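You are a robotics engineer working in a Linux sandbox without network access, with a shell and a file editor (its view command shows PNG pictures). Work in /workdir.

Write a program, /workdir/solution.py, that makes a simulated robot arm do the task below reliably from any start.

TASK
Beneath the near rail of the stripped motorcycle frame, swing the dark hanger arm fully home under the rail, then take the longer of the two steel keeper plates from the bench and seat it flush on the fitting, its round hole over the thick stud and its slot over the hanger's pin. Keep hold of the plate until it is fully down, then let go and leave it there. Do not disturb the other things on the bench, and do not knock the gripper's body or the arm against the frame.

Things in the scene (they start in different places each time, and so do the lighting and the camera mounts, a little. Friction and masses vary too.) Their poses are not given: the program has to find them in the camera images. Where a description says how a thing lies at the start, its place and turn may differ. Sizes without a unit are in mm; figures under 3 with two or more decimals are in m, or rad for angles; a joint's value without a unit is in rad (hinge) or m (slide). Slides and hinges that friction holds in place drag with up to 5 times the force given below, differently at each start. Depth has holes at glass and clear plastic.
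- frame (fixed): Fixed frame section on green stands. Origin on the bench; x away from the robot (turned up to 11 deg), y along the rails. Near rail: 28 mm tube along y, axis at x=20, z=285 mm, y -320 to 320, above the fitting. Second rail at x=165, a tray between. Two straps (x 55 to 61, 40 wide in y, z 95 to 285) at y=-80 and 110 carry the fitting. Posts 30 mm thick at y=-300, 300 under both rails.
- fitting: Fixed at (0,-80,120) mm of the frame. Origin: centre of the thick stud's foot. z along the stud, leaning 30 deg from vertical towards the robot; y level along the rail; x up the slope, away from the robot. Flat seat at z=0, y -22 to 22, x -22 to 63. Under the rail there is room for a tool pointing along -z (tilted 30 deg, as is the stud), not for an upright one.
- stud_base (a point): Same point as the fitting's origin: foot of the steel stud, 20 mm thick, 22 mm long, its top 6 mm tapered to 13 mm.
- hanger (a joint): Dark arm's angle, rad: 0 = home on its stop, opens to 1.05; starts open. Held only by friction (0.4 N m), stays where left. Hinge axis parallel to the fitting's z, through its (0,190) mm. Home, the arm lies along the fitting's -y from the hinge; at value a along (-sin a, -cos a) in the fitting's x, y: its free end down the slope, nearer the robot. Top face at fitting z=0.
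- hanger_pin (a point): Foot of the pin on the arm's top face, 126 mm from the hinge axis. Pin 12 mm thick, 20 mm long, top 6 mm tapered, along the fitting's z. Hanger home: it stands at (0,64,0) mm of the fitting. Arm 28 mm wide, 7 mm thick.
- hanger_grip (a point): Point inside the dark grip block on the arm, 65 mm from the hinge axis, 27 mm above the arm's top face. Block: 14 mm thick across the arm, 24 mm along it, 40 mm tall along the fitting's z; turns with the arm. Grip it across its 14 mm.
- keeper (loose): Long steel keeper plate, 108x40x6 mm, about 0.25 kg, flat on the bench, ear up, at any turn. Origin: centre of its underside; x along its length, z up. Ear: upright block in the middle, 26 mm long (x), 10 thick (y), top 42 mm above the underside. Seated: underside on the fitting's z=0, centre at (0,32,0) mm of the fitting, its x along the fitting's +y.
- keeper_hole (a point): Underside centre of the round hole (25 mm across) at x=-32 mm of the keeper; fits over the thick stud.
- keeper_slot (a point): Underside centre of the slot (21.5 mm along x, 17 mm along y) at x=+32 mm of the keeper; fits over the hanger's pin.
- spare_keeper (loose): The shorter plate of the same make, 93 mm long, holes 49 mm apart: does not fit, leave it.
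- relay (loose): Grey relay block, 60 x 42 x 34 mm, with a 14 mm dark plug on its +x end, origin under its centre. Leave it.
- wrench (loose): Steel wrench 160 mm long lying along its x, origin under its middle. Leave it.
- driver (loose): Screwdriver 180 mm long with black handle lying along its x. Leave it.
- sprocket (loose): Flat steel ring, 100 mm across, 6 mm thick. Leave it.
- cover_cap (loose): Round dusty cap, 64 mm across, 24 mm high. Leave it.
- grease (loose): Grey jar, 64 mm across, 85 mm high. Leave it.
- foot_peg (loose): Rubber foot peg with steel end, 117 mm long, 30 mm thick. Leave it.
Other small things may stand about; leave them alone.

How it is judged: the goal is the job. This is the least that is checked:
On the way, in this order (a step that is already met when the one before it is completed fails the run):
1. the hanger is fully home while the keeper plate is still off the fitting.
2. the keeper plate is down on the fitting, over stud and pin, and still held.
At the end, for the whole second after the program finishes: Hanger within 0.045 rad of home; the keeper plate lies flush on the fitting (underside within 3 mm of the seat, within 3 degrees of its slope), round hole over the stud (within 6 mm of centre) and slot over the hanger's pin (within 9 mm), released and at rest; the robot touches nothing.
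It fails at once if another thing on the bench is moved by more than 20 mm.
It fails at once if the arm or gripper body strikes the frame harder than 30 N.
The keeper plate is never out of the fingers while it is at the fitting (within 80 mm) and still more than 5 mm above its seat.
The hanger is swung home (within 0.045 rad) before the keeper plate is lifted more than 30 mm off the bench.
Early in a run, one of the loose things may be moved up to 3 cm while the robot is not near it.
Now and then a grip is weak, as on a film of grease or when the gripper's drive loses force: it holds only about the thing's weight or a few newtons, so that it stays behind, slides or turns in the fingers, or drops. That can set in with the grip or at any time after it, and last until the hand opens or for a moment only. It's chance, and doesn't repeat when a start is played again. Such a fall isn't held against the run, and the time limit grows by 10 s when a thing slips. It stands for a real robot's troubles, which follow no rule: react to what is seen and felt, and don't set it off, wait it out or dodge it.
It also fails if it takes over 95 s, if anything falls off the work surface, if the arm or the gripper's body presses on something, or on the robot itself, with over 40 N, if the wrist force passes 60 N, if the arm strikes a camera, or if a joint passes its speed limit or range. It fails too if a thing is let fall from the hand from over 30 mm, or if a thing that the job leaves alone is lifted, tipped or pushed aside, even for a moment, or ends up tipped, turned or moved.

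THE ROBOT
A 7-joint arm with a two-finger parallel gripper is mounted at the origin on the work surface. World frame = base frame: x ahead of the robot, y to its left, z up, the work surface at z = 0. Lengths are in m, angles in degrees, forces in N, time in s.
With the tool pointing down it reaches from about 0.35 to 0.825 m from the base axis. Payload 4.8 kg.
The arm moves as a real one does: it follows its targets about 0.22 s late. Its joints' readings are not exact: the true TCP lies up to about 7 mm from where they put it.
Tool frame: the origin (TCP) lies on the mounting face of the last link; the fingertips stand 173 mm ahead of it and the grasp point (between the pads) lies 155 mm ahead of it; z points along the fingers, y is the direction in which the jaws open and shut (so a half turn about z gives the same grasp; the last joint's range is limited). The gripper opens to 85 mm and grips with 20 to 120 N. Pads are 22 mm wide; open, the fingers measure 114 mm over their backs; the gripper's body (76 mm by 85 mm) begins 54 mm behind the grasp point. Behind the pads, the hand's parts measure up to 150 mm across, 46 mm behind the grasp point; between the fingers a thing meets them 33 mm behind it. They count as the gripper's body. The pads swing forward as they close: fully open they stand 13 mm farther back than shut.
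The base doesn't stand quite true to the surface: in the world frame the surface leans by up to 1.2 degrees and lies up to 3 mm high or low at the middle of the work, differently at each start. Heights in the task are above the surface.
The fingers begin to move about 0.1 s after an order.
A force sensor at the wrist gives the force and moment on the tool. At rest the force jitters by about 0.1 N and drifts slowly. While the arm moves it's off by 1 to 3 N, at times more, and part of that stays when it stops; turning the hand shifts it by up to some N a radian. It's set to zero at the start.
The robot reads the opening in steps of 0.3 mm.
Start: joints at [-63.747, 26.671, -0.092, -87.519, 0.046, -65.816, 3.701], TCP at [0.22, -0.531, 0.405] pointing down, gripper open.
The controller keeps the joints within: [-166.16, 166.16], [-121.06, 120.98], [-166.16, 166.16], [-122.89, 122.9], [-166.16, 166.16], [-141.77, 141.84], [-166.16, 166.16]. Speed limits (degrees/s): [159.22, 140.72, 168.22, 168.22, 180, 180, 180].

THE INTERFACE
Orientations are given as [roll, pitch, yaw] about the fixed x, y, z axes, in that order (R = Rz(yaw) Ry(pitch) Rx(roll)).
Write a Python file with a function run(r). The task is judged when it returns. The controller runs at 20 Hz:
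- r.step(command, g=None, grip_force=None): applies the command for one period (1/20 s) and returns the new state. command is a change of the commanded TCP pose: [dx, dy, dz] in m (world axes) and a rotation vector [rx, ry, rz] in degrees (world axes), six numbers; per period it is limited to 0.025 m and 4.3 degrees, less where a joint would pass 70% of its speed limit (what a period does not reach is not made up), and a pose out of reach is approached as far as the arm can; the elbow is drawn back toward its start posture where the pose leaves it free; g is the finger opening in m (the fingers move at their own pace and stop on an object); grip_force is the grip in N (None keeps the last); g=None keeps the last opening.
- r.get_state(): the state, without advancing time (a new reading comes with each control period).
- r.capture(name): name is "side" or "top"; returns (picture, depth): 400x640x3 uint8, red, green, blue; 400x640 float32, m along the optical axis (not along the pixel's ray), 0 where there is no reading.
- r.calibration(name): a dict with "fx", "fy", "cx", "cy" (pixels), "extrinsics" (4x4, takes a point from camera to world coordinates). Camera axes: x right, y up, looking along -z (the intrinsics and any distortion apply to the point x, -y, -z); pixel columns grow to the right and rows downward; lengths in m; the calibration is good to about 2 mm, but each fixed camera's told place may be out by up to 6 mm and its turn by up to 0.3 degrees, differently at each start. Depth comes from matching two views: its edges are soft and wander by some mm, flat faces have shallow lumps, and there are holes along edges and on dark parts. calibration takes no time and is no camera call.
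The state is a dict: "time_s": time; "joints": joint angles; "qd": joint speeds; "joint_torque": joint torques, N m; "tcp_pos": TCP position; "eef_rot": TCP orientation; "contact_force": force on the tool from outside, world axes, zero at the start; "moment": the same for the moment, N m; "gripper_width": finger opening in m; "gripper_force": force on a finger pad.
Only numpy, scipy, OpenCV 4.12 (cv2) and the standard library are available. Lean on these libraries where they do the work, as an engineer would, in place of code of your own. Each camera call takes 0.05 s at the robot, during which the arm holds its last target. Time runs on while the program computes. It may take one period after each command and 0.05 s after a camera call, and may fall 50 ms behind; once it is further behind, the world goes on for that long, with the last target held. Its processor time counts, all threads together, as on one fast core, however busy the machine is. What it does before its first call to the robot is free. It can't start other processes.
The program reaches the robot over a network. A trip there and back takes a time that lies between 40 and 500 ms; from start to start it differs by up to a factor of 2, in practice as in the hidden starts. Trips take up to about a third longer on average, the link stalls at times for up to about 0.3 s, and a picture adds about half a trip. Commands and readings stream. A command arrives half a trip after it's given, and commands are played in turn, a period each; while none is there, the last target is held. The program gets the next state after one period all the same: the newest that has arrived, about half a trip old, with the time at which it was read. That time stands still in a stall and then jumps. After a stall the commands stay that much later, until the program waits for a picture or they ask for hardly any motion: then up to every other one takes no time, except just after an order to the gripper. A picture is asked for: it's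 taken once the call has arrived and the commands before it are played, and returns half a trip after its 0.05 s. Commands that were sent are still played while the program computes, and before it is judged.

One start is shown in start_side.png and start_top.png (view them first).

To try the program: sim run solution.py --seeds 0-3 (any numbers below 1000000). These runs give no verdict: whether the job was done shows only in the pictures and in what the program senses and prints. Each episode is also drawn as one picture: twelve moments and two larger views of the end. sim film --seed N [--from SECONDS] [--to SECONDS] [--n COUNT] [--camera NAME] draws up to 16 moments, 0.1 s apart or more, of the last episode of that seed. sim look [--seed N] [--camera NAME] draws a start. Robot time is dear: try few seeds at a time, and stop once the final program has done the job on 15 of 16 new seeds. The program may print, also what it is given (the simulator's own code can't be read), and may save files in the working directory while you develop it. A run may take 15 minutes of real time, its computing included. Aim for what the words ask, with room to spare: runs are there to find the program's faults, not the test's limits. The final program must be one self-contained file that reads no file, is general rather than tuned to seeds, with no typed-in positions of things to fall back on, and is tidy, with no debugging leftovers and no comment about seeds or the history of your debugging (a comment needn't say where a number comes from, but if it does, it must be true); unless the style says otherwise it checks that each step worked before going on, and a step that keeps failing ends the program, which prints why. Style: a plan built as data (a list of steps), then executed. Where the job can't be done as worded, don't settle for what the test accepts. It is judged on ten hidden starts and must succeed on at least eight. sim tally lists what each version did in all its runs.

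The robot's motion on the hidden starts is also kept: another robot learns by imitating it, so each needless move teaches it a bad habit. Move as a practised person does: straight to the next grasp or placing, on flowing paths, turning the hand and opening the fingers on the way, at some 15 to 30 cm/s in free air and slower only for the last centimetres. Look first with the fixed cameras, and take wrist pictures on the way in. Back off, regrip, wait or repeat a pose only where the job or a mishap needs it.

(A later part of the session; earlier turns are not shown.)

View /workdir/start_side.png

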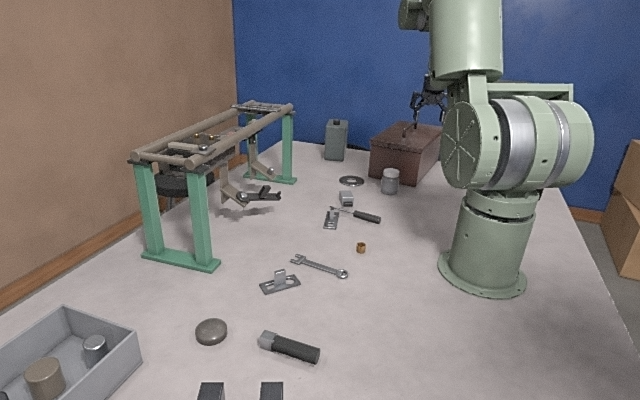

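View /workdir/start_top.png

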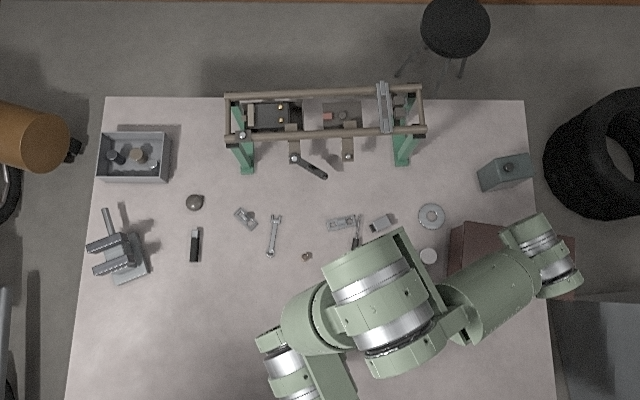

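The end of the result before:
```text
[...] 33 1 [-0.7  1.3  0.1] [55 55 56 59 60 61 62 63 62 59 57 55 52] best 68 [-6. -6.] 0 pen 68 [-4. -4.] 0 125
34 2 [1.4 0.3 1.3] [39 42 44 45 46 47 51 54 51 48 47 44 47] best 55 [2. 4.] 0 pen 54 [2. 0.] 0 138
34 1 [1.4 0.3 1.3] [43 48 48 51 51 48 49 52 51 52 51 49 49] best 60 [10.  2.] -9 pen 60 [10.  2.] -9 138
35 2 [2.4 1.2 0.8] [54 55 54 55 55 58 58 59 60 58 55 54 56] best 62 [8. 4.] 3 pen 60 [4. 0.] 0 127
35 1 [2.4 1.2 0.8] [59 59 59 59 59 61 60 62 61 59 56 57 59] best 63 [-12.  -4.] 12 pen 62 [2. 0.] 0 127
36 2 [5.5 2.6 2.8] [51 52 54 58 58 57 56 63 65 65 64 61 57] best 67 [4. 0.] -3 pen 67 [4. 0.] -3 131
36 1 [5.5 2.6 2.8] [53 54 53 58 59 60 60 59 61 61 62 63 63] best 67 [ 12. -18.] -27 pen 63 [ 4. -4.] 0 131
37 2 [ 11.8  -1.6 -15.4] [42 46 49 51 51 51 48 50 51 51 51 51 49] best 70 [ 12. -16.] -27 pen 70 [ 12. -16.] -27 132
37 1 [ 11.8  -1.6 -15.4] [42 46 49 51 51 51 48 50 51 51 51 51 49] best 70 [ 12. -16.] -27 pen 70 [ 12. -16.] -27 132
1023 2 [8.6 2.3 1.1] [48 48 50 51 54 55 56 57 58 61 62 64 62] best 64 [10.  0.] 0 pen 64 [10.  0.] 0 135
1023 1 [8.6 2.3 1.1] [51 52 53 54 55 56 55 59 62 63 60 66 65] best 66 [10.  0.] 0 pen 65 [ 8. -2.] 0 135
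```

```bash
cd /workdir && wc -l work.py && sed -n 1,560p work.py
```

```bash
cd /workdir && sed -n 560,1200p work.py
```

```text
1265 work.py
"""Swing the hanger home, then seat the long keeper plate over the stud and the hanger's pin.

Both cameras are registered on the frame, and all poses are 4x4 matrices in the frame's
coordinates (metres, radians) unless their name says otherwise.  The link between those
coordinates and the arm's own readings is measured by finding the hand in the pictures.
"""
import itertools
from collections import deque
from dataclasses import dataclass

import cv2
import numpy as np
from numpy.linalg import inv, norm
from scipy import ndimage
from scipy.optimize import least_squares
from scipy.spatial.transform import Rotation

cv2.setNumThreads(1)
MM = 1e-3
DEG = np.pi / 180
X, Y, Z = np.eye(3)


class StepFailed(Exception):
    """A step did not have its effect; `resume` names the step to take up again."""

    def __init__(self, why, resume=None):
        super().__init__(why)
        self.resume = resume


# ---------------------------------------------------------------- geometry

def pose(position=(0, 0, 0), turn=(0, 0, 0)):
    T = np.eye(4)
    T[:3, :3] = cv2.Rodrigues(np.array(turn, float))[0]
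    T[:3, 3] = position
    return T


def flat_pose(x, y, yaw):
    return pose((x, y, 0), yaw * Z)


def shifted(T, offset):
    return pose(offset) @ T


def apply(T, points):
    return points @ T[:3, :3].T + T[:3, 3]


def angle_between(A, B):
    return Rotation.from_matrix(A[:3, :3].T @ B[:3, :3]).magnitude()


def wrap(angle):
    return (angle + np.pi) % (2 * np.pi) - np.pi


def box(low, high):
    """An axis-aligned box, given in mm."""
    return np.array([low, high]) * MM


def box_distance(points, b):
    q = np.maximum(b[0] - points, points - b[1])
    return norm(np.maximum(q, 0), axis=-1) + np.minimum(q.max(-1), 0)


def box_corners(b):
    return np.array(list(itertools.product(*b.T)))


def box_face(b, axis, side):
    corners = box_corners(b)
    return corners[corners[:, axis] == b[side, axis]][[0, 1, 3, 2]]


def circle(centre, radius, count=16):
    t = np.arange(count) * 2 * np.pi / count
    return centre + radius * np.c_[np.cos(t), np.sin(t), 0 * t]


FITTING = pose((0, -80 * MM, 120 * MM), -30 * DEG * Y)
SEATED = FITTING @ pose(32 * MM * Y, 90 * DEG * Z)
RAIL_X, RAIL_Z, RAIL_RADIUS, RAIL_END = (20 * MM, 165 * MM), 285 * MM, 14 * MM, 320 * MM
POSTS = [box((x - 15, y - 15, 10), (x + 15, y + 15, 265)) for x in (20, 165) for y in (-300, 300)]
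STRAPS = [box((55, y - 20, 95), (61, y + 20, 285)) for y in (-80, 110)]
SEAT = box((-22, -22, -8), (63, 22, 0))                  # in the fitting

# The hanger's own coordinates: origin on the hinge, the arm along -y.
HANGER_ARM = box((-14, -132, -7), (14, 0, 0))
HANGER_BLOCK = box((-7, -77, 0), (7, -53, 40))
GRIP_RADIUS = 65 * MM

LONG, SHORT = 108 * MM, 93 * MM
PLATE_WIDTH, PLATE_THICK = 40 * MM, 6 * MM
EAR = box((-13, -5, 6), (13, 5, 42))

# The hand, in the tool frame: (radius, from z, to z).
WRIST_TUBE = (31 * MM, -105 * MM, -32 * MM)
GRIPPER_BODY = (37 * MM, 6 * MM, 42 * MM)
FLANGE_RADIUS = 26 * MM
TOOL_TO_GRASP = pose(155 * MM * Z)


def hanger_pose(angle):
    return FITTING @ pose(190 * MM * Y, -angle * Z)


def frame_distance(points):
    """Signed distance to the rails, posts, straps and seat."""
    x, y, z = points.T
    rails = [np.maximum(np.hypot(x - rx, z - RAIL_Z) - RAIL_RADIUS, abs(y) - RAIL_END) for rx in RAIL_X]
    boxes = [box_distance(points, b) for b in POSTS + STRAPS]
    return np.min(rails + boxes + [box_distance(apply(inv(FITTING), points), SEAT)], axis=0)


def hanger_distance(points, angle):
    local = apply(inv(hanger_pose(angle)), points)
    return np.minimum(box_distance(local, HANGER_ARM), box_distance(local, HANGER_BLOCK))


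def plate_openings(length):
    """Outlines of the round hole and of the slot, on the plate's top face."""
    half = length / 2 - 22 * MM
    hole = circle(np.array([-half, 0, PLATE_THICK]), 12.5 * MM)
    corners = np.array([[-1, -1, 0], [1, -1, 0], [1, 1, 0], [-1, 1, 0]])
    return hole, corners * [10.75 * MM, 8.5 * MM, 0] + [half, 0, PLATE_THICK]


def plate_slab(length):
    return np.array([[-length / 2, -PLATE_WIDTH / 2, 0], [length / 2, PLATE_WIDTH / 2, PLATE_THICK]])


# ---------------------------------------------------------------- pictures and edge fitting

class Camera:
    """A fixed camera; `place` takes camera to world coordinates until it is registered on the frame."""

    def __init__(self, calibration):
        self.focal = np.array([calibration["fx"], -calibration["fy"]])
        self.centre = np.array([calibration["cx"], calibration["cy"]])
        self.place = np.array(calibration["extrinsics"], float)

    def eye(self, T=np.eye(4)):
        """The camera's position in the coordinates of a thing at pose T."""
        return apply(inv(T), self.place[:3, 3])

    def project(self, points):
        p = (points - self.place[:3, 3]) @ self.place[:3, :3]
        return self.centre - self.focal * p[..., :2] / p[..., 2:], -p[..., 2]


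class Picture:
    """The mean of one or more captures of a still scene."""

    def __init__(self, camera, captures):
        self.camera = camera
        self.rgb = sum(c[0].astype(np.float32) for c in captures) / len(captures)
        readings = sum((c[1] > 0).astype(np.float32) for c in captures)
        self.depth = sum(c[1] for c in captures) / np.maximum(readings, 1)
        self.nearest = cv2.erode(np.where(self.depth > 0, self.depth, np.float32(9)), np.ones((3, 3)))
        self.tone = np.log(self.rgb + 12)
        self.soft_tone = cv2.GaussianBlur(self.tone, (0, 0), 0.6)

    def cloud(self, stride=1):
        """Points of the depth image, as an image; NaN where there is no reading."""
        depth = self.depth[::stride, ::stride]
        depth = np.where(depth > 0, depth, np.nan)
        u = (np.arange(0, self.depth.shape[1], stride) - self.camera.centre[0]) / self.camera.focal[0]
        v = (np.arange(0, self.depth.shape[0], stride) - self.camera.centre[1]) / self.camera.focal[1]
        return apply(self.camera.place, np.dstack([u * depth, v[:, None] * depth, -depth]))

    def points(self, stride=1):
        points = self.cloud(stride).reshape(-1, 3)
        return points[np.isfinite(points[:, 0])]

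    @staticmethod
    def sample(image, pixels, mode=cv2.INTER_LINEAR):
        return cv2.remap(image, pixels.astype(np.float32), None, mode, borderMode=cv2.BORDER_REPLICATE)

    def sees(self, points, slack=0.025):
        """Whether the points are in view, with nothing in front of them."""
        pixels, depth = self.camera.project(points)
        inside = ((pixels > 2) & (pixels < np.array(self.depth.shape[::-1]) - 3)).all(1)
        return inside & (self.sample(self.nearest, pixels[None], cv2.INTER_NEAREST)[0] > depth - slack)

    def edge_normals(self, edges):
        a, b = self.camera.project(edges[:, 0])[0], self.camera.project(edges[:, 1])[0]
        along = (b - a) / (norm(b - a, axis=1, keepdims=True) + 1e-9)
        return a, along[:, ::-1] * [1, -1]

    def contrast(self, pixels, normals):
        """Change of tone across one pixel, along the normals."""
        step = self.sample(self.soft_tone, pixels + normals / 2) - self.sample(self.soft_tone, pixels - normals / 2)
        return np.sqrt(np.einsum("ijk,ijk->ij", step, step) / 3)

    def match_edges(self, edges, reach):
        """For each model edge point: the nearest strong edge across it, its normal, and a weight."""
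        pixels, normals = self.edge_normals(edges)
        offsets = np.arange(-reach - 0.25, reach + 0.3, 0.25)
        strength = self.contrast(pixels[:, None] + offsets[:, None] * normals[:, None], normals[:, None])
        before, middle, after = strength[:, :-2], strength[:, 1:-1], strength[:, 2:]
        peaks = middle * (middle >= before) * (middle > after) * np.exp(-0.5 * (offsets[1:-1] / reach) ** 2)
        best = np.arange(len(edges)), peaks.argmax(1)
        bend = np.minimum(before[best] - 2 * middle[best] + after[best], -1e-6)
        offset = offsets[1:-1][best[1]] + 0.25 * np.clip((before[best] - after[best]) / (2 * bend), -0.5, 0.5)
        return pixels + offset[:, None] * normals, normals, np.clip((peaks[best] - 0.02) / 0.06, 0, 1)


def line_edges(a, b, spacing):
    """Edge points along a line; each is a pair: the point, and one a little further along."""
    count = max(1, round(norm(b - a) / spacing))
    points = a + np.outer((np.arange(count) + 0.5) / count, b - a)
    return np.stack([points, points + (b - a) / norm(b - a) * MM], 1)


def outline_edges(corners, spacing):
    return np.vstack([line_edges(a, b, spacing) for a, b in zip(corners, np.roll(corners, -1, 0))])


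def box_edges(b, eye, spacing, axes=(0, 1, 2)):
    """The edges of a box along the given axes that can be seen from `eye`."""
    facing = np.array([eye < b[0], eye > b[1]])
    edges = []
    for axis, (i, j) in itertools.product(axes, itertools.product((0, 1), repeat=2)):
        u, v = (axis + 1) % 3, (axis + 2) % 3
        if facing[i, u] or facing[j, v]:
            ends = b.copy()
            ends[:, u], ends[:, v] = b[i, u], b[j, v]
            edges.append(line_edges(*ends, spacing))
    return np.vstack(edges)


def tube_edges(a, b, radius, eye, spacing):
    side = np.cross(b - a, eye - a)
    side *= radius / norm(side)
    return np.vstack([line_edges(a + s, b + s, spacing) for s in (side, -side)])


def fit_edges(views, place, spread, reaches=(2.5, 1.5, 1.0), extra=None):
    """Fit parameters, expected within `spread` of zero, so that model edges lie on picture edges.

    views: (picture, edges) pairs; place(parameters) is the model's pose; extra(parameters) gives
    further residuals.  Returns the parameters and, per view, the share of the edges that were found.
    """
    spread = np.asarray(spread, float)
    x = np.zeros(len(spread))
    views = [(p, e[p.sees(apply(place(x), e[:, 0]))]) for p, e in views]
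    used = [i for i, (_, e) in enumerate(views) if len(e) >= 6]
    found = np.zeros(len(views))

    def gaps(i, T):
        target, normals, _ = matches[i]
        picture, edges = views[i]
        return np.sum((picture.camera.project(apply(T, edges[:, 0]))[0] - target) * normals, 1)

    def residuals(x):
        T = place(x * spread)
        parts = [gaps(i, T) * np.sqrt(matches[i][2]) / 0.5 for i in used]
        return np.concatenate(parts + [x] + ([extra(x * spread)] if extra else []))

    for reach in reaches:
        matches = {i: views[i][0].match_edges(apply(place(x * spread), views[i][1]), reach) for i in used}
        x = least_squares(residuals, x, loss="cauchy", max_nfev=6, ftol=1e-3).x
    for i in used:
        found[i] = np.mean(matches[i][2] * (abs(gaps(i, place(x * spread))) < 0.6))
    return x * spread, found


# ---------------------------------------------------------------- finding the frame, hanger and hand

def find_bench(points):
    """The work surface, as a pose in the world."""
    points = points[(abs(points[:, 0] - 0.45) < 0.3) & (abs(points[:, 1]) < 0.5) & (abs(points[:, 2]) < 0.035)]
    design = np.c_[points[:, :2], np.ones(len(points))]
    inliers = np.ones(len(points), bool)
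    for band in (0.015, 0.008, 0.006, 0.006):
        plane = np.linalg.lstsq(design[inliers], points[inliers, 2], rcond=None)[0]
        inliers = abs(design @ plane - points[:, 2]) < band
    return pose(plane[2] * Z, (plane[1], -plane[0], 0))


def find_rails(points):
    """A first (x, y, yaw) of the frame, from the two lines of points at the rails' height."""
    points = points[(abs(points[:, 2] - RAIL_Z - 0.008) < 0.014) & (points[:, 0] > 0.35) & (abs(points[:, 1]) < 0.6)]
    if len(points) < 100:
        raise StepFailed("the frame's rails are not in the picture")
    cell = 5 * MM
    gap = round((RAIL_X[1] - RAIL_X[0]) / cell)
    options = []
    for yaw in np.arange(-16, 17) * DEG:
        local = apply(flat_pose(0, 0, -yaw), points)
        counts = ndimage.uniform_filter1d(np.histogram(local[:, 0], 240, (0, 240 * cell))[0].astype(float), 4)
        both = np.sqrt(np.abs(counts[:-gap] * counts[gap:]))
        x = both.argmax() * cell
        along = local[abs(local[:, 0] - x) < 0.02, 1]
        options.append((both.max(), x - RAIL_X[0], np.mean(np.percentile(along, [1, 99])) if len(along) else 0, yaw))
    _, x, y, yaw = max(options)
    return np.r_[apply(flat_pose(0, 0, yaw), np.array([x, y, 0]))[:2], yaw]


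def frame_edges(eye):
    edges = [box_edges(b, eye, 12 * MM, axes=(2,)) for b in POSTS + STRAPS]
    edges += [tube_edges(np.array([x, -RAIL_END, RAIL_Z]), np.array([x, RAIL_END, RAIL_Z]), RAIL_RADIUS, eye, 20 * MM)
              for x in RAIL_X]
    return np.vstack(edges + [apply(FITTING, box_edges(SEAT, apply(inv(FITTING), eye), 4 * MM))])


def register(pictures):
    """Move each camera into the frame's coordinates; returns the frame's mean pose in the world."""
    guess, frames = None, []
    for picture in pictures:
        camera = picture.camera
        points = picture.points(2)
        bench = find_bench(points)
        points = apply(inv(bench), points)
        guess = find_rails(points) if guess is None else guess
        points = points[(abs(points[:, 2] - 0.175) < 0.145) & (norm(points[:, :2] - guess[:2], axis=1) < 0.42)]
        for band in (0.02, 0.006):
            near = points[abs(frame_distance(apply(inv(flat_pose(*guess)), points))) < band]
            guess = least_squares(lambda x: frame_distance(apply(inv(flat_pose(*x)), near)), guess,
                                  loss="soft_l1", f_scale=2 * MM, max_nfev=8, ftol=1e-3).x
        told = camera.place
        camera.place = inv(bench @ flat_pose(*guess)) @ told
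        spread = [1.5 * MM, 1.5 * MM, 0.4 * MM, 0.03 * DEG, 0.03 * DEG, 0.2 * DEG]
        x, found = fit_edges([(picture, frame_edges(camera.eye()))], lambda x: pose(x[:3], x[3:]), spread, (1.5, 1.0))
        if found[0] < 0.25:
            raise StepFailed("the frame's outline does not match the picture")
        camera.place = inv(pose(x[:3], x[3:])) @ camera.place
        frames.append(told @ inv(camera.place))
    mean = pose(np.mean([T[:3, 3] for T in frames], 0))
    mean[:3, :3] = Rotation.from_matrix([T[:3, :3] for T in frames]).mean().as_matrix()
    return mean


def find_hanger(pictures):
    """The hanger's angle: coarsely from depth, then from the outline of its arm and block."""
    points = np.vstack([p.points(2) for p in pictures])
    local = apply(inv(hanger_pose(0)), points)
    points = points[(abs(np.hypot(local[:, 0], local[:, 1]) - 0.09) < 0.05) & (abs(local[:, 2] + 0.004) < 0.012)]
    angles = np.arange(-0.03, 1.12, 0.02)
    support = [np.exp(-(hanger_distance(points, a) / 0.004).clip(0) ** 2).sum() for a in angles]
    if max(support) < 6:
        raise StepFailed("the hanger is not in the pictures")
    coarse = angles[np.argmax(support)]
    views = []
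    for picture in pictures:
        eye = picture.camera.eye(hanger_pose(coarse))
        arm = box_edges(HANGER_ARM, eye, 4 * MM, axes=(1,))
        views.append((picture, np.vstack([arm[arm[:, 0, 1] < -0.03], box_edges(HANGER_BLOCK, eye, 4 * MM)])))
    return coarse + fit_edges(views, lambda x: hanger_pose(coarse + x[0]), [0.08])[0][0]


def find_hand(views, spread):
    """How far the hand stands from where it is believed to be, or None if too little of it shows.

    views are (picture, believed tool pose) pairs; spread is the error to be expected.
    """
    reference = views[-1][1]
    outlines, surface, radii = [], [], []
    for picture, tool in views:
        eye = picture.camera.eye(tool)
        edges = [tube_edges(z0 * Z, z1 * Z, radius, eye, 4 * MM) for radius, z0, z1 in (WRIST_TUBE, GRIPPER_BODY)]
        if np.hypot(*eye[:2]) > 0.7 * abs(eye[2]):
            rim = outline_edges(circle(0 * Z, FLANGE_RADIUS, 48), 4 * MM)
            edges.append(rim[rim[:, 0, :2] @ eye[:2] > 0.5 * FLANGE_RADIUS * norm(eye[:2])])
            local = apply(inv(tool), picture.points(2))
            for radius, z0, z1 in (WRIST_TUBE, GRIPPER_BODY):
                near = local[(local[:, 2] > z0 + 0.008) & (local[:, 2] < z1 - 0.008)
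                             & (abs(np.hypot(local[:, 0], local[:, 1]) - radius) < 0.02)
                             & (abs(local[:, :2] @ [eye[1], -eye[0]]) < 0.65 * radius * norm(eye[:2]))]
                surface.append(near)
                radii.append(np.full(len(near), radius))
        outlines.append((picture, apply(inv(reference) @ tool, np.vstack(edges))))
    if sum(map(len, surface)) < 15:
        return None
    surface, radii = np.vstack(surface), np.concatenate(radii)

    def depth_gaps(offset):
        return (norm((surface - offset @ reference[:3, :3])[:, :2], axis=1) - radii) / (6 * MM)

    coarse = spread * least_squares(lambda x: np.r_[depth_gaps(x * spread), x], np.zeros(3), loss="soft_l1", ftol=1e-3).x
    reaches = (4.0, 2.0, 1.0) if spread > 4 * MM else (2.0, 1.0)
    fine, found = fit_edges(outlines, lambda x: shifted(reference, coarse + x), [spread] * 3, reaches,
                            extra=lambda x: depth_gaps(coarse + x))
    print("hand", ((coarse + fine) / MM).round(1), found.round(2), len(surface))  #DBG
    return coarse + fine if found.max() > 0.35 and norm(coarse + fine) < 4 * spread else None


# ---------------------------------------------------------------- finding the plates

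def find_ears(clouds, frame):
    """Places before the robot where something as small and as tall as a plate's ear stands on the bench."""
    ears = []
    for cloud in clouds:
        (x, y, _), z = np.moveaxis(apply(frame, cloud), 2, 0), cloud[..., 2]
        smeared = cv2.dilate((z > 0.075).astype(np.uint8), np.ones((7, 7))) > 0
        labels, _ = ndimage.label((z > 0.016) & ~smeared & (x > 0.28) & (x < 0.7) & (abs(y) < 0.43))
        for index, window in enumerate(ndimage.find_objects(labels), 1):
            blob = cloud[window][labels[window] == index]
            if 5 <= len(blob) <= 250 and 0.024 < np.percentile(blob[:, 2], 95) < 0.05:
                centre = np.median(blob[blob[:, 2] >= np.median(blob[:, 2]), :2], 0)
                small = np.median(norm(blob[:, :2] - centre, axis=1)) < 0.016
                if small and all(norm(centre - ear) > 0.025 for ear in ears):
                    ears.append(centre)
    return ears


def plate_edges(length, eye, spacing):
    """The plate's outline and openings on its top face, less what its ear hides from `eye`."""
    top = box_face(plate_slab(length), 2, 1)
    edges = np.vstack([outline_edges(o, spacing) for o in (top, *plate_openings(length))])
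    sight = (eye - edges[:, 0]) / norm(eye - edges[:, 0], axis=1, keepdims=True)
    rays = edges[:, :1] + np.arange(4, 80, 4)[:, None] * MM * sight[:, None]
    return edges[box_distance(rays, EAR).min(1) > MM]


def outline_scores(pictures, edge_sets, moves, slack):
    """How well each set of edges shows in the pictures (0 to 1) when shifted by each of the moves."""
    total, weight = 0, 0
    for picture, sets in zip(pictures, edge_sets):
        edges = sets.reshape(-1, 2, 3)
        pixels, normals = picture.edge_normals(edges)
        centre = edges[:, 0].mean(0)
        shifts = picture.camera.project(centre + moves)[0] - picture.camera.project(centre)[0]
        contrast = picture.contrast(pixels[:, None] + shifts, normals[:, None])
        seen = picture.sees(edges[:, 0], slack)[:, None]
        total += (seen * contrast / (contrast + 0.08)).reshape(len(sets), -1, len(moves)).sum(1)
        weight += seen.reshape(len(sets), -1, 1).sum(1)
    return total / (weight + 5)


EAR_EDGES = np.vstack([outline_edges(box_face(EAR, 2, 1), 9 * MM)]
                      + [line_edges(c - 24 * MM * Z, c, 12 * MM) for c in box_face(EAR, 2, 1)])


def silhouette(length, T, eye):
    """Edges of a plate at pose T: its sides' feet where they face the eye, else their tops, and its ear."""
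    edges = outline_edges(box_face(plate_slab(length), 2, 1), 9 * MM)
    along = edges[:, 1, :2] - edges[:, 0, :2]
    outward = along[:, ::-1] * [1, -1]
    outward *= np.sign(np.sum(outward * edges[:, 0, :2], 1, keepdims=True))
    edges[outward @ apply(inv(T), eye)[:2] > 0, :, 2] = 0
    return apply(T, np.vstack([edges, EAR_EDGES]))


def scan_outline(pictures, ear):
    """The (x, y, yaw) near an ear at which a plate's outline shows best, and how well."""
    moves = np.mgrid[-4:5, -5:6, 0:1].reshape(3, -1).T * 3 * MM
    yaws = np.arange(0, 180, 6) * DEG
    options = []
    for length in (LONG, SHORT):
        sets = [np.array([silhouette(length, flat_pose(*ear, yaw), p.camera.eye()) for yaw in yaws]) for p in pictures]
        scores = outline_scores(pictures, sets, moves, 0.06) - 0.02 * (norm(moves, axis=1) / 0.012) ** 2
        i, j = np.unravel_index(scores.argmax(), scores.shape)
        options.append((scores[i, j], *(ear + moves[j, :2]), yaws[i]))
    best = max(options)
    return np.array(best[1:]), best[0]


class PlatePatch:
    """The pixels around a plate on the bench, compared with drawings in which each face has one colour."""

    FINE = 4
    BENCH, WALL, SIDES, TOP, EAR_FACES, FACES = 0, 1, 2, 4, 5, 8
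    UNIT = np.array([MM, MM, 1.5 * DEG])

    def __init__(self, picture, guess):
        self.camera = picture.camera
        around = plate_slab(LONG + 0.016) + [[0, -0.008, 0], [0, 0.008, 0]]
        corners = [apply(flat_pose(*guess), box_corners(b)) for b in (around, EAR * [1.3, 1.8, 1.1])]
        outlines = [self.camera.project(c)[0] for c in corners]
        self.origin = np.floor(np.vstack(outlines).min(0)) - 2
        self.size = (np.ceil(np.vstack(outlines).max(0)) + 3 - self.origin).astype(int)
        area = np.zeros(self.size[::-1], np.uint8)
        for outline in outlines:
            cv2.fillConvexPoly(area, cv2.convexHull(np.round(outline - self.origin).astype(np.int32)), 1)
        pixels = np.dstack(np.meshgrid(*map(np.arange, self.size))) + self.origin
        nearest = cv2.erode(picture.sample(picture.nearest, pixels, cv2.INTER_NEAREST), np.ones((3, 3)))
        inside = ((pixels >= 0) & (pixels < picture.depth.shape[::-1])).all(2)
        self.mask = (area > 0) & inside & (nearest > self.camera.project(corners[0])[1].min() - 0.06)
        self.visible = self.mask.sum() / area.sum()
        red, green, blue = picture.sample(picture.tone, pixels)[self.mask].T.astype(float)
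        self.channels = (red + 2 * green + blue) / 4, blue - (red + green) / 2
        self.slope = (pixels[self.mask] - self.origin) / self.size - 0.5
        v, u = np.indices(self.size[::-1] * self.FINE) // self.FINE
        self.bins = (v * self.size[0] + u) * self.FACES
        self.noise = None

    def draw(self, length, T, glints):
        """The share of each face in each pixel, and terms for the bevelled rim.

        `glints` lets the rim be lit from one side: that helps to tell shapes apart, but can hide a shift.
        """
        labels = np.zeros(self.bins.shape, np.uint8)
        eye = self.camera.eye(T)

        def outline(points):
            pixels = self.camera.project(apply(T, points))[0]
            return ((pixels - self.origin + 0.5) * self.FINE - 0.5).astype(np.float32)

        def fill(polygon, label):
            cv2.fillConvexPoly(labels, np.round(polygon * 16).astype(np.int32), label, cv2.LINE_8, 4)

        def fill_box(b, first_label):
            for axis in range(3):
                fill(outline(box_face(b, axis, int(eye[axis] > 0))), first_label + axis)

        fill_box(plate_slab(length), self.SIDES)
        for opening in plate_openings(length):
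            upper = outline(opening)
            fill(upper, self.WALL)
            area, through = cv2.intersectConvexConvex(upper, outline(opening - PLATE_THICK * Z))
            if area > 0:
                fill(through, self.BENCH)
        fill_box(EAR, self.EAR_FACES)
        shares = np.bincount((self.bins + labels).ravel(), minlength=self.size.prod() * self.FACES)
        shares = shares.reshape(*self.size[::-1], self.FACES).astype(np.float32) / self.FINE ** 2
        rim = np.gradient(shares[..., self.TOP:].sum(2))
        return np.dstack([shares, np.hypot(*rim), *(rim if glints else ())])

    def residuals(self, length, x, glints=False):
        drawing = self.draw(length, flat_pose(*x), glints)
        soft = cv2.GaussianBlur(drawing, (5, 5), 0.6)
        # The cameras sharpen brightness and blur colour.
        layers = 2 * soft - cv2.GaussianBlur(soft, (7, 7), 1.2), cv2.GaussianBlur(drawing, (7, 7), 1.0)
        designs = [np.hstack([layer[self.mask], self.slope]) for layer in layers]

        def gaps(design, values, weights):
            values = values - values.mean()
            weighted = design.T * weights
            return values - design @ np.linalg.solve(weighted @ design + 0.02 * np.eye(len(weighted)), weighted @ values)

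        first = np.array([gaps(d, v, 1.0) for d, v in zip(designs, self.channels)])
        if self.noise is None:
            self.noise = 2.25 * np.median(abs(first), 1, keepdims=True) + 0.003
        weights = 1 / (1 + (first / self.noise) ** 2)
        return (np.array(list(map(gaps, designs, self.channels, weights))) / self.noise).ravel()

    def cost(self, length, x):
        return np.log1p(self.residuals(length, x, glints=True) ** 2).sum()

    def fit(self, length, guess, rounds=4):
        def residuals(step):
            return np.r_[self.residuals(length, guess + step * self.UNIT), step / 2]

        def jacobian(step):
            here = residuals(step)
            return np.stack([residuals(step + e) - here for e in np.eye(3)], 1)

        result = least_squares(residuals, np.zeros(3), jacobian, loss="soft_l1", max_nfev=rounds, x_scale=6, ftol=2e-3)
        return guess + result.x * self.UNIT


HALF_TURN = np.array([0, 0, np.pi])
```

```text

@dataclass
class Plate:
    """A plate seen on the bench, with the evidence for its being the long one and for the way it points."""
    place: np.ndarray        # x, y, yaw
    weight: float            # how well the place was seen
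    long: float              # above zero: the long plate
    heading: float           # above zero: the slot is at the +x end

    def add(self, other):
        """Take in another sighting of the same plate; its place counts only if the plate has not moved."""
        turned = abs(wrap(other.place[2] - self.place[2])) > np.pi / 2
        change = other.place + turned * HALF_TURN - self.place
        change[2] = wrap(change[2])
        self.long += other.long
        self.heading += -other.heading if turned else other.heading
        if norm(change[:2]) < 0.006 and abs(change[2]) < 8 * DEG:
            self.weight += other.weight
            self.place = self.place + change * other.weight / self.weight

    def pose(self):
        return flat_pose(*(self.place + (self.heading < 0) * HALF_TURN))


def judge_plate(patch, guess):
    short = patch.fit(SHORT, guess)
    places = [patch.fit(LONG, guess)]
    short_cost = min(patch.cost(SHORT, short + turn) for turn in (0, HALF_TURN))
    if patch.cost(LONG, places[0]) < short_cost + 40:
        places.append(patch.fit(LONG, places[0] + HALF_TURN) - HALF_TURN)
    ahead, reverse = (min(patch.cost(LONG, x + turn) for x in places) for turn in (0, HALF_TURN))
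    long = short_cost - min(ahead, reverse)
    steepness = patch.camera.eye()[2] / norm(patch.camera.eye(flat_pose(*guess)))
    return Plate(np.mean(places, 0) if long > 0 else short, (patch.visible * steepness) ** 2, long, reverse - ahead)


def find_plates(pictures, frame, hanger_angle, around=None):
    """The plates that lie on the bench: all of them, or those close to `around`."""
    clouds = [p.cloud() for p in pictures]
    low_points = []
    for cloud in clouds:
        points = cloud[(cloud[..., 2] < 0.09) & (abs(cloud[..., 0] + 0.15) < 0.36) & (abs(cloud[..., 1]) < 0.66)]
        high = np.flatnonzero(points[:, 2] > 0.05)
        low_points.append(np.delete(points, high[hanger_distance(points[high], hanger_angle) < 0.035], 0))
    plates = []
    for ear in find_ears(clouds, frame):
        if around is not None and norm(ear - around) > 0.06:
            continue
        if frame_distance(np.array([[*ear, 0.03]]))[0] < 0.03 or any(norm(p.place[:2] - ear) < 0.04 for p in plates):
            continue
        near = [p[(abs(p[:, 0] - ear[0]) < 0.06) & (abs(p[:, 1] - ear[1]) < 0.06)] for p in low_points]
        heights = [p[norm(p[:, :2] - ear, axis=1) < 0.022, 2] for p in near]
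        tops = [h[h < 0.055].max() for h in heights if (abs(h - 0.035) < 0.019).sum() >= 5]
        if not tops or tops[-1] < 0.028 or sum((h > 0.055).sum() for h in heights) > 15:
            continue
        guess, score = scan_outline(pictures, ear)
        local = apply(inv(flat_pose(*guess)), np.vstack(near))
        ends = local[(abs(abs(local[:, 0]) - 0.034) < 0.012) & (abs(local[:, 1]) < 0.02), 2]
        if score < 0.3 or np.sum(ends > 0.016) > 0.27 * len(ends):
            continue
        patches = [PlatePatch(p, guess) for p in pictures]
        sightings = sorted((judge_plate(p, guess) for p in patches if p.visible > 0.35), key=lambda s: -s.weight)
        for other in sightings[1:]:
            sightings[0].add(other)
        plates += sightings[:1]
    return plates


def find_held_plate(pictures, expected):
    """The pose of the plate in the fingers, where it may have slid and turned in the plane of the pads."""
    def edges_for(picture, T):
        eye = picture.camera.eye(T)
        lower = box_edges(plate_slab(LONG), eye, 4 * MM, axes=(0, 1))
        edges = np.vstack([plate_edges(LONG, eye, 4 * MM), lower[lower[:, 0, 2] < MM]])
        return edges[abs(edges[:, 0, 0]) > 0.016]

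    def in_pads(x, z, pitch):
        return expected @ pose((x, 0, z + EAR_GRIP), pitch * Y) @ pose(-EAR_GRIP * Z)

    pitches = np.arange(-36, 37, 3) * DEG
    slides = np.mgrid[-6:7, 0:1, -10:4].reshape(3, -1).T * 2 * MM
    outlines = [edges_for(p, expected) for p in pictures]
    sets = [np.array([apply(in_pads(0, 0, pitch), edges) for pitch in pitches]) for edges in outlines]
    scores = outline_scores(pictures, sets, slides @ expected[:3, :3].T, 0.035)
    scores -= 0.03 * np.log1p((norm(slides, axis=1) / 0.008) ** 2 + (pitches[:, None] / (6 * DEG)) ** 2)
    i, j = np.unravel_index(scores.argmax(), scores.shape)
    turned = abs(pitches[i]) > 4 * DEG
    coarse = in_pads(slides[j, 0], slides[j, 2], pitches[i] * turned)
    spread = [2 * MM, 0.7 * MM, 2 * MM, 0.3 * DEG, (1.5 if turned else 0.25) * DEG, 0.3 * DEG]
    x, found = fit_edges(list(zip(pictures, outlines)), lambda x: coarse @ pose(x[:3], x[3:]), spread, (1.5, 1.0))
    return coarse @ pose(x[:3], x[3:]), found.max()


# ---------------------------------------------------------------- paths

PERIOD = 0.05
FREE_SPEED, NEAR_SPEED, TURN_SPEED = 0.28, 0.09, 72 * DEG
DOWN = pose(turn=np.pi * X)

# Spheres (x, y, z, radius) that cover the hand and wrist, about the grasp point, and a held plate.
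HAND_SPHERES = MM * np.array(
    [(0, 0, z, 34) for z in range(-290, -160, 20)] + [(0, 0, z, 40) for z in range(-150, -80, 15)] + [(0, 0, -347, 65)]
    + [(0, side * y, z, r) for side in (-1, 1)
       for y, z, r in ((50, -72, 21), (46, -53, 21), (34, -34, 19), (22, -12, 13), (22, 7, 12))])
PLATE_SPHERES = MM * np.array([(x, y, 3, 11) for x in range(-45, 46, 15) for y in (-11, 11)])
HINGE_BRACKET = box((-24, 166, -18), (63, 214, 8))       # in the fitting
STUD_AND_PIN = box((-10, -10, 0), (10, 70, 22))          # in the fitting
ON_THE_RAILS = [box((30, -290, 215), (190, 290, 300)), box((0, -220, 275), (195, -160, 314)),
                box((-6, 235, 265), (60, 320, 316)), box((-12, -325, 0), (200, -275, 12)),
                box((-12, 275, 0), (200, 325, 12))]


def to_coordinates(T):
    """A hand pose as position, lean (2 angles) and yaw: in these, straight paths never unwind the wrist."""
    axis = np.cross(-Z, T[:3, 2])
    lean = axis / max(norm(axis), 1e-9) * np.arctan2(norm(axis), -T[2, 2])
    upright = pose(turn=-lean) @ T
    return np.r_[T[:3, 3], lean[:2], np.arctan2(upright[1, 0], upright[0, 0])]


def from_coordinates(q):
    return pose(q[:3], (q[3], q[4], 0)) @ pose(turn=q[5] * Z) @ DOWN


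def backed_off(T, distance):
    return T @ pose(-distance * Z)


def route(start, legs, turn_speed=TURN_SPEED):
    """One pose per period along (pose, speed) legs, with rounded corners and a soft start and stop."""
    knots = np.array([to_coordinates(T) for T in [start] + [T for T, _ in legs]])
    steps = np.diff(knots, axis=0)
    durations = np.maximum(norm(steps[:, :3], axis=1) / [v for _, v in legs], norm(steps[:, 3:], axis=1) / turn_speed)
    times = np.r_[0, np.cumsum(durations + 1e-6)]
    window = np.hanning(11 if times[-1] > 0.4 else 6)[1:-1]
    half = len(window) // 2
    clock = np.arange(1 - half, np.ceil(times[-1] / PERIOD) + half + 1) * PERIOD
    samples = np.stack([np.interp(clock, times, k) for k in knots.T], 1)
    samples = ndimage.convolve1d(samples, window / window.sum(), axis=0, mode="nearest")
    return [from_coordinates(q) for q in samples]


def clearance(poses, spheres, hanger_angle):
    """The least gap between the spheres, carried through the poses, and the frame with its hanger."""
    points = np.vstack([apply(T, spheres[:, :3]) for T in poses])
    in_fitting = apply(inv(FITTING), points)
    gaps = [frame_distance(points), hanger_distance(points, hanger_angle)]
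    gaps += [box_distance(points, b) for b in ON_THE_RAILS]
    gaps += [box_distance(in_fitting, b) for b in (HINGE_BRACKET, STUD_AND_PIN)]
    return (np.min(gaps, 0) - np.tile(spheres[:, 3], len(poses))).min()


def travel(start, leave, arrive, spheres, hanger_angle, base):
    """A path over the `leave` and `arrive` legs, bowed between them as little as the frame and the arm's base allow."""
    a, b = to_coordinates(leave[-1][0] if leave else start), to_coordinates(arrive[0][0])
    options = []
    for bow in np.arange(0, 0.2, 0.02):
        vias = []
        for share in (0.25, 0.5, 0.75):
            q = a + share * (b - a)
            outward = q[:2] - base
            q[:2] += outward * max(0.0, 0.45 / norm(outward) - 1) * np.sin(share * np.pi)
            q[0] -= bow * np.sin(share * np.pi) ** 0.5
            vias.append((from_coordinates(q), FREE_SPEED))
        path = route(start, leave + vias + arrive)
        away = [T for T in path if min(norm(T[:3, 3] - end[:3, 3]) for end in (start, path[-1])) > 0.045]
        gap = clearance(away, spheres, hanger_angle) if away else np.inf
        if gap > 0.016:
            return path
        options.append((gap - 0.02 * bow, path))
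    gap, path = max(options, key=lambda option: option[0])
    if gap < 0.002:
        raise StepFailed("there is no path that clears the frame")
    return path


# ---------------------------------------------------------------- the arm

BUMP_FORCE = 20


class Arm:
    """Streams poses of the grasp point, given in the frame's coordinates, and keeps the latest readings."""

    def __init__(self, robot):
        self.robot = robot
        self.state = robot.get_state()
        self.frame = np.eye(4)           # the frame's pose in the arm's own world
        self.command = self.reading()
        self.zero_force = np.zeros(3)
        self.sent = deque(maxlen=20)     # the latest commands, newest first
        self.lag = 7                     # periods from a command to the reading that shows it
        self.fresh = True                # false while the link stalls

    def reading(self):
        turn = Rotation.from_euler("xyz", self.state["eef_rot"], degrees=True)
        return pose(self.state["tcp_pos"], turn.as_rotvec())

    def target(self):
        return inv(self.frame) @ self.command @ TOOL_TO_GRASP

    def actual(self):
        return inv(self.frame) @ self.reading() @ TOOL_TO_GRASP

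    def base(self):
        return inv(self.frame)[:2, 3]

    def width(self):
        return self.state["gripper_width"]

    def force(self):
        return (self.state["contact_force"] - self.zero_force) @ self.frame[:3, :3]

    def tare(self):
        self.zero_force = np.array(self.state["contact_force"])

    def step(self, T=None, opening=None, grip=None):
        goal = self.command if T is None else self.frame @ T @ inv(TOOL_TO_GRASP)
        move = goal[:3, 3] - self.command[:3, 3]
        turn = Rotation.from_matrix(goal[:3, :3] @ self.command[:3, :3].T).as_rotvec()
        share = 1 / max(1, norm(move) / 0.024, norm(turn) / (4.2 * DEG))
        before = self.state["time_s"]
        self.state = self.robot.step(share * np.r_[move, turn / DEG], opening, grip)
        self.fresh = self.state["time_s"] > before
        position = self.command[:3, 3] + share * move
        self.command = pose(turn=share * turn) @ self.command
        self.command[:3, 3] = position
        self.track_lag()

    def track_lag(self):
        """While the arm moves briskly, its reading tells which of the earlier commands it has got to."""
        def signature(T):
            return (T[:3] * [0.15, 0.15, 0.15, 1]).ravel()

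        self.sent.appendleft(signature(self.command))
        nearest = int(norm(np.array(self.sent) - signature(self.reading()), axis=1).argmin())
        if self.fresh and 3 < nearest < len(self.sent) - 1 and norm(self.sent[nearest] - self.sent[nearest - 1]) > 5 * MM:
            self.lag = nearest + 1

    def follow(self, path, opening=None, grip=None, watch=None, touching=0):
        """Run along a path; on meeting something, go back to where the hand just was and fail.

        During the first `touching` periods the hand is still leaving a contact.
        """
        trail = [self.actual()] * 3
        for count, T in enumerate(path):
            self.step(T, opening, grip)
            trail.append(self.actual())
            if count >= touching and norm(self.force()) > BUMP_FORCE:
                for _ in range(8):
                    self.step(trail[-4])
                raise StepFailed("the hand met something on its way")
            if watch:
                watch()

    def settle(self, tolerance=2 * MM, watch=None):
        """Let the arm catch up with its target; make up any motion that the controller cut short."""
        for _ in range(3):
            goal, positions = self.target(), []
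            for _ in range(24):
                actual = self.actual()
                if norm(actual[:3, 3] - goal[:3, 3]) < tolerance and angle_between(actual, goal) < 0.8 * DEG:
                    return
                positions.append(actual[:3, 3])
                if len(positions) > 12 and np.ptp(positions[-8:], axis=0).max() < 0.4 * MM:
                    break
                self.follow([goal], watch=watch)
            self.command = self.reading()
            self.follow(route(self.target(), [(goal, NEAR_SPEED)]), watch=watch)
        raise StepFailed("the arm does not reach its target")

    def close(self, opening, grip, path=()):
        """Shut the fingers, while running out a last correction, until they stand still."""
        start, widths = self.width(), []
        for T in itertools.chain(path, itertools.repeat(None, 30)):
            self.step(T, opening, grip)
            widths.append(self.width())
            if T is None and widths[-1] < start - 2 * MM and np.ptp(widths[-3:]) < 0.4 * MM:
                break
        return self.width()

    def release(self, opening):
        for _ in range(20):
            self.step(opening=opening)
            if self.width() > opening - 0.008:
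                return
        raise StepFailed("the fingers do not open")


# ---------------------------------------------------------------- the job

BLOCK_GRIP, EAR_GRIP = 31 * MM, 31 * MM          # heights of the grasp point on the block and on the ear
BLOCK_OPENING, EAR_OPENING = 44 * MM, 34 * MM
# The arm is stiff, so the pads must be able to slip before the wrist is overloaded: the block is held
# snugly by the fingers' position, without a squeeze, and the plate with the lightest grip.
BLOCK_HOLD, BLOCK_FORCE, EAR_FORCE = 16.5 * MM, 80, 20
BLOCK_PLAY = 0.015                               # the angle by which the block trails the hand that pushes it
EAR_CLOSE_TO, EAR_EASE_TO = 9.55 * MM, 9.8 * MM  # openings that leave about 10 N on the ear, from open and from shut
STUD_LENGTH = 22 * MM
HOVER = STUD_LENGTH + 16 * MM                    # height over the seat at which the held plate is looked at
PLATE_SEEN = 0.45                                # share of a plate's edges that must be found


def block_grasp(angle):
    """The hand on the grip block.

    It leans a little towards the hinge, which keeps the wrist away from the arm's base, and is
    skewed so that the pushing pad bears on the block's outer end, where the leverage is best.
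    """
    skewed = hanger_pose(angle) @ pose((0, -GRIP_RADIUS - 3 * MM, BLOCK_GRIP), 1.5 * DEG * Z)
< truncated lines 311-339 >
...nv(TOOL_TO_GRASP)))
        self.pictures = [picture for picture, _ in views]
        return views

    def look_at_hand(self):
        """Take pictures and, if the hand shows in them, correct the link between the frame and the arm's readings."""
        offset = find_hand(self.look(), self.link_error)
        if offset is not None:
            self.arm.frame = self.arm.frame @ pose(-offset)
            self.link_error = 2.5 * MM

    def update_plates(self):
        """Find the plates again, since they may have moved, and carry over what was learnt of them before."""
        search = self.pictures, self.arm.frame, self.hanger
        known = [plate.place[:2] for plate in self.plates if plate.long > 40]
        plates = (find_plates(*search, around=known[0]) if known else []) or find_plates(*search)
        for old in self.plates:
            same = [plate for plate in plates if norm(plate.place[:2] - old.place[:2]) < 0.045]
            hidden = not any(p.sees(np.array([[*old.place[:2], 0.025]]), 0.04)[0] for p in self.pictures)
            if same:
                same[0].add(old)
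            elif old.long < 0 or (hidden and old.weight > 0):
                plates.append(old)
        self.plates = plates
        print("plates", [((p.place * [1e3, 1e3, 1 / DEG]).round(1), round(p.long), round(p.heading)) for p in plates])  #DBG

    def keeper(self):
        keeper = max(self.plates, key=lambda plate: plate.long, default=None)
        spare_seen = any(plate.long < -30 for plate in self.plates if plate is not keeper)
        if keeper is None or keeper.long < (-15 if spare_seen else 10):
            raise StepFailed("the long plate is not seen lying on the bench", resume="look for the plate")
        return keeper

    # -- steps

    def survey(self):
        self.arm = Arm(self.robot)
        for name, camera in self.cameras.items():
            camera.place = Camera(self.robot.calibration(name)).place
        self.look(2)
        self.arm.frame = register(self.pictures)
        self.hanger = find_hanger(self.pictures)
        print("frame", self.arm.frame[:3, 3].round(3), "hanger", round(self.hanger, 3))  #DBG
        self.update_plates()

    def leaving(self):
        """The first leg of a path: straight back, if the hand is in among the frame."""
        start = self.arm.target()
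        return [(backed_off(start, 0.05), 0.16)] if clearance([start], HAND_SPHERES, self.hanger) < 0.012 else []

    def reach(self, goal, opening):
        """Bring the open fingers around something, coming in along the tool's axis."""
        arm = self.arm
        if norm(arm.target()[:3, 3] - goal[:3, 3]) < 0.009:
            path = route(arm.target(), [(goal, 0.05)])
        else:
            arrive = [(backed_off(goal, 0.07), FREE_SPEED), (backed_off(goal, 0.028), 0.16), (goal, NEAR_SPEED)]
            path = travel(arm.target(), self.leaving(), arrive, HAND_SPHERES, self.hanger, arm.base())
        arm.tare()
        arm.follow(path, opening)
        arm.settle(3 * MM)

    def reach_hanger(self):
        self.reach(block_grasp(self.hanger), BLOCK_OPENING)

    def look_for_hanger(self):
        """After a mishap: let go of the hanger and see where it stands."""
        self.arm.release(BLOCK_OPENING)
        self.look_at_hand()
        self.hanger = find_hanger(self.pictures)

    def grip_hanger(self):
        arm = self.arm
        self.look_at_hand()
        arm.tare()
        path = route(arm.target(), [(block_grasp(self.hanger), 0.05)])
        arm.follow(path[:2])
        width = arm.close(BLOCK_HOLD, BLOCK_FORCE, path[2:])
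        if width > BLOCK_HOLD + 3 * MM:
            raise StepFailed("the fingers did not close on the grip block")

    def swing_hanger(self):
        """Carry the block along its arc, and creep the last bit until the stop is felt."""
        arm = self.arm
        angles, speed, drags = [self.hanger] * arm.sent.maxlen, 0.0, [0.0]
        while True:
            x, y, _ = apply(inv(hanger_pose(0)), arm.actual()[:3, 3])
            reached = np.arctan2(-x, -y) + BLOCK_PLAY
            push = -arm.force() @ hanger_pose(reached)[:3, 0]
            if reached > 0.025:
                drags.append(push)
            elif push > np.percentile(drags[-30:], 75) + 4 or reached < -0.025:
                break
            if norm(arm.force()) > 45 or arm.width() > BLOCK_HOLD + 6 * MM or angles[-1] < -0.18:
                break
            remaining = reached + angles[-1] - angles[-arm.lag]
            speed = min(speed + 0.15, 0.85, max(0.05, 3.5 * (remaining - 0.01)))
            if arm.fresh or speed > 0.2:
                angles.append(angles[-1] - speed * PERIOD)
            arm.step(block_grasp(angles[-1]))
        print("swing", round(reached, 3), round(angles[-1], 3), round(push, 1), round(np.percentile(drags[-30:], 75), 1), arm.lag)  #DBG
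        arm.step(block_grasp(reached - BLOCK_PLAY), EAR_OPENING)
        arm.release(EAR_OPENING)

    def check_hanger(self):
        self.look_at_hand()
        self.hanger = find_hanger(self.pictures)
        print("hanger", round(self.hanger, 3))  #DBG
        if self.hanger > 0.03:
            raise StepFailed("the hanger is not home", resume="reach the hanger")
        self.hanger = 0.0
        self.update_plates()

    def look_for_plate(self):
        """After a mishap: lift the hand out of the cameras' way and look again."""
        arm = self.arm
        arm.release(EAR_OPENING)
        start = arm.target()
        if start[2, 3] < 0.1 or clearance([start], HAND_SPHERES, self.hanger) < 0.02:
            arm.follow(route(start, [(backed_off(start, 0.07), 0.18)]), touching=12)
        elif not any(plate.long > 0 for plate in self.plates):
            arm.follow(route(start, [(shifted(start, (-0.04, 0, 0.04)), 0.18)]))
        self.look(2)
        self.update_plates()
        self.keeper()

    def choose_grasp(self, plate):
        """The grasp that needs the least turning and leaning, within the wrist's range and clear of the frame."""
        start_yaw = to_coordinates(self.arm.target())[5]
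        outward = plate[:2, 3] - self.arm.base()
        wrist_centre = np.arctan2(outward[1], outward[0]) + 8 * DEG
        options = []
        for half_turns in (0, 1):
            yaw, seat_yaw = (to_coordinates(T @ ear_grasp(half_turns))[5] for T in (plate, SEATED))
            if abs(yaw - wrist_centre) < 150 * DEG:
                turning = abs(yaw - start_yaw) + abs(seat_yaw - yaw)
                # Rolling about the ear's length tips the plate as it is lifted, so it is the last resort.
                options += [(turning + 20 * np.hypot(lean, 1.4 * roll) * DEG, half_turns, lean * DEG, roll * DEG)
                            for lean in range(-35, 36, 7) for roll in range(-24, 25, 6)]
        for margin in (0.014, 0.007):
            for _, half_turns, lean, roll in sorted(options):
                hold = ear_grasp(half_turns, lean)
                goal = plate @ pose(EAR_GRIP * Z, roll * X) @ pose(-EAR_GRIP * Z) @ hold
                if goal[0, 2] > -0.05 and clearance([goal, backed_off(goal, 0.03)], HAND_SPHERES, self.hanger) > margin:
                    print("grasp", half_turns, lean / DEG, roll / DEG, margin)  #DBG
                    return hold, goal
        raise StepFailed("the plate lies too far under the frame to be gripped")

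    def reach_plate(self):
        self.hold, goal = self.choose_grasp(self.keeper().pose())
        self.reach(goal, EAR_OPENING)

    def grip_softly(self, plate):
        """Close on the ear with the arm at rest, so that the plate is not pressed on what it lies on."""
        arm = self.arm
        arm.step(shifted(arm.target(), (arm.actual()[2, 3] - arm.target()[2, 3] + 0.5 * MM) * Z))
        arm.close(EAR_CLOSE_TO, EAR_FORCE)
        if arm.state["gripper_force"] < 2 or arm.width() > 16 * MM:
            raise StepFailed("the fingers did not close on the plate's ear")
        self.hold[[0, 2], 3] = (inv(plate) @ arm.actual())[[0, 2], 3]

    def grip_plate(self):
        self.grip_softly(self.keeper().pose())

    def watch_plate(self):
        """Fail if the fingers have become empty, and expect the plate below where they last held it."""
        self.slack = self.slack + 1 if self.arm.state["gripper_force"] < 0.3 else 0
        if self.arm.width() > 6 * MM and self.slack < 8:
            return
        T, keeper = self.arm.actual() @ inv(self.hold), self.keeper()
        keeper.place = np.array([T[0, 3], T[1, 3], np.arctan2(T[1, 0], T[0, 0])])
        keeper.heading, keeper.weight, self.slack = min(abs(keeper.heading), 20), 0.0, 0
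        at_fitting = norm(T[:3, 3] - SEATED[:3, 3]) < 0.07
        raise StepFailed("the plate slipped out of the fingers",
                         resume="regrip at the fitting" if at_fitting else "look for the plate")

    def hand_over_seat(self, height, offset=(0, 0, 0)):
        return SEATED @ pose(height * Z + offset) @ self.hold

    def lift(self, path, touching):
        """Follow a path with the plate, tightening the grip once it is off what it lay on."""
        self.arm.follow(path[:8], touching=8)
        self.arm.follow(path[8:], 0.0, watch=self.watch_plate, touching=touching)
        self.arm.settle(3 * MM, self.watch_plate)

    def carry_plate(self):
        arm = self.arm
        start = arm.target()
        plate = np.c_[apply(inv(self.hold), PLATE_SPHERES[:, :3]), PLATE_SPHERES[:, 3]]
        leave = [(backed_off(start, 0.015), NEAR_SPEED), (backed_off(start, 0.065), 0.18)]
        arrive = [(self.hand_over_seat(HOVER + 0.02, 0.02 * Y), FREE_SPEED), (self.hand_over_seat(HOVER), NEAR_SPEED)]
        path = travel(start, leave, arrive, np.vstack([HAND_SPHERES, plate]), self.hanger, arm.base())
        self.lift(path, touching=arm.lag)

    def height(self):
        """Of the held plate over its seat."""
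        return (inv(SEATED) @ self.arm.actual() @ inv(self.hold))[2, 3]

    def measure_hold(self):
        """See how the plate sits in the fingers; if it is hidden, it is taken to sit as before."""
        self.look_at_hand()
        self.watch_plate()
        hand = self.arm.actual()
        plate, found = find_held_plate(self.pictures, hand @ inv(self.hold))
        d = self.hold @ inv(hand) @ plate  #DBG
        print("held", (d[:3, 3] / MM).round(1), Rotation.from_matrix(d[:3, :3]).as_rotvec(degrees=True).round(1), round(found, 2))  #DBG
        if found >= PLATE_SEEN:
            self.hold = inv(plate) @ hand

    def aim_plate(self):
        """Small offsets are taken out on the way down; a plate that has slid or turned is levelled first."""
        arm = self.arm
        for _ in range(2):
            self.measure_hold()
            start, goal = arm.target(), self.hand_over_seat(HOVER)
            if norm(goal[:3, 3] - start[:3, 3]) < 0.009 and angle_between(start, goal) < 5 * DEG:
                return
            arm.follow(route(start, [(goal, 0.06)], turn_speed=25 * DEG), watch=self.watch_plate)
            arm.settle(watch=self.watch_plate)

    def seat_plate(self):
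        """Lower the plate along the stud, keeping it centred and yielding to the tapers, until it bears on the seat."""
        arm = self.arm
        arm.tare()
        height, trim, stalled, waited = min(STUD_LENGTH + 0.008, self.height()), np.zeros(3), 0, 0
        lead_in = route(arm.target(), [(self.hand_over_seat(height), 0.04), (self.hand_over_seat(height - 0.004), 0.02)])
        lead_in = lead_in[:-5] if height > STUD_LENGTH else []
        arm.follow(lead_in, EAR_EASE_TO, watch=self.watch_plate)
        height = (inv(SEATED) @ arm.target() @ inv(self.hold))[2, 3]
        while stalled < 12:
            self.watch_plate()
            force = arm.force() @ SEATED[:3, :3]
            *aside, reached = (inv(SEATED) @ arm.actual() @ inv(self.hold))[:3, 3]
            if reached < 2 * MM and force[2] > 8:
                arm.step(self.hand_over_seat(reached, trim), EAR_OPENING)
                print("seat", round(reached / MM, 1), (trim / MM).round(1), force.round(1))  #DBG
                return
            if reached < -4 * MM or height < -0.012:
                break
            if norm(force[:2]) > 4:
                trim[:2] += PERIOD * 0.004 * force[:2] / norm(force[:2])
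            elif force[2] < 4:
                trim[:2] -= PERIOD * 0.6 * np.array(aside)
            if force[2] > 12:
                height, stalled = max(height, reached), stalled + 1
            elif abs(height - STUD_LENGTH) < 3 * MM and norm(aside) > 3 * MM and waited < 16:
                waited += 1
            elif arm.fresh:
                speed = np.interp(height / MM, (0, 4, 12, 15, 22, 26), (0.007, 0.024, 0.024, 0.014, 0.014, 0.022))
                height -= PERIOD * (speed if force[2] < 6 else 0.005)
            arm.step(self.hand_over_seat(height, trim))
        for _ in range(arm.lag):
            arm.step(self.hand_over_seat(reached + MM, trim))
        self.measure_hold()
        if self.height() > 2.5 * MM:
            self.lift_off()
            self.doubt_heading()
            raise StepFailed("the plate did not go down on the seat")

    def doubt_heading(self):
        """The slot does not pass over the stud: when misses outweigh what was seen, turn the plate end for end."""
        keeper = self.keeper()
        if abs(keeper.heading) > 15:
            keeper.heading = np.sign(keeper.heading) * 15
            return
        keeper.heading = -np.copysign(30, keeper.heading)
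        self.hold = pose(turn=np.pi * Z) @ self.hold
        raise StepFailed("the plate may be the wrong way round", resume="carry the plate")

    def lift_off(self):
        start = self.arm.target()
        path = route(start, [(shifted(start, (HOVER - self.height()) * FITTING[:3, 2]), 0.06)])
        self.lift(path, touching=len(path))

    def regrip_plate(self):
        """After a mishap: take the plate by its ear where it has come to lie on the fitting."""
        arm = self.arm
        arm.release(EAR_OPENING)
        arm.settle(3 * MM)
        self.look_at_hand()
        plate, found = max((find_held_plate(self.pictures, SEATED @ pose(z * Z)) for z in (0, 0.014)), key=lambda f: f[1])
        if found < PLATE_SEEN:
            raise StepFailed("the plate is not on the fitting", resume="look for the plate")
        self.hold[:3, 3] = EAR_GRIP * Z
        goal = plate @ self.hold
        arm.tare()
        arm.follow(route(arm.target(), [(backed_off(goal, 0.015), NEAR_SPEED), (goal, 0.05)]))
        arm.settle()
        self.grip_softly(plate)
        if self.height() > 2.5 * MM:
            self.lift_off()

    def rehome_hanger(self):
        """After a mishap: the plate is seated, but it has pushed the hanger off its stop."""
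        self.reach_hanger()
        self.grip_hanger()
        self.swing_hanger()

    def let_go(self):
        arm = self.arm
        arm.release(EAR_OPENING)
        start = arm.target()
        arm.tare()
```

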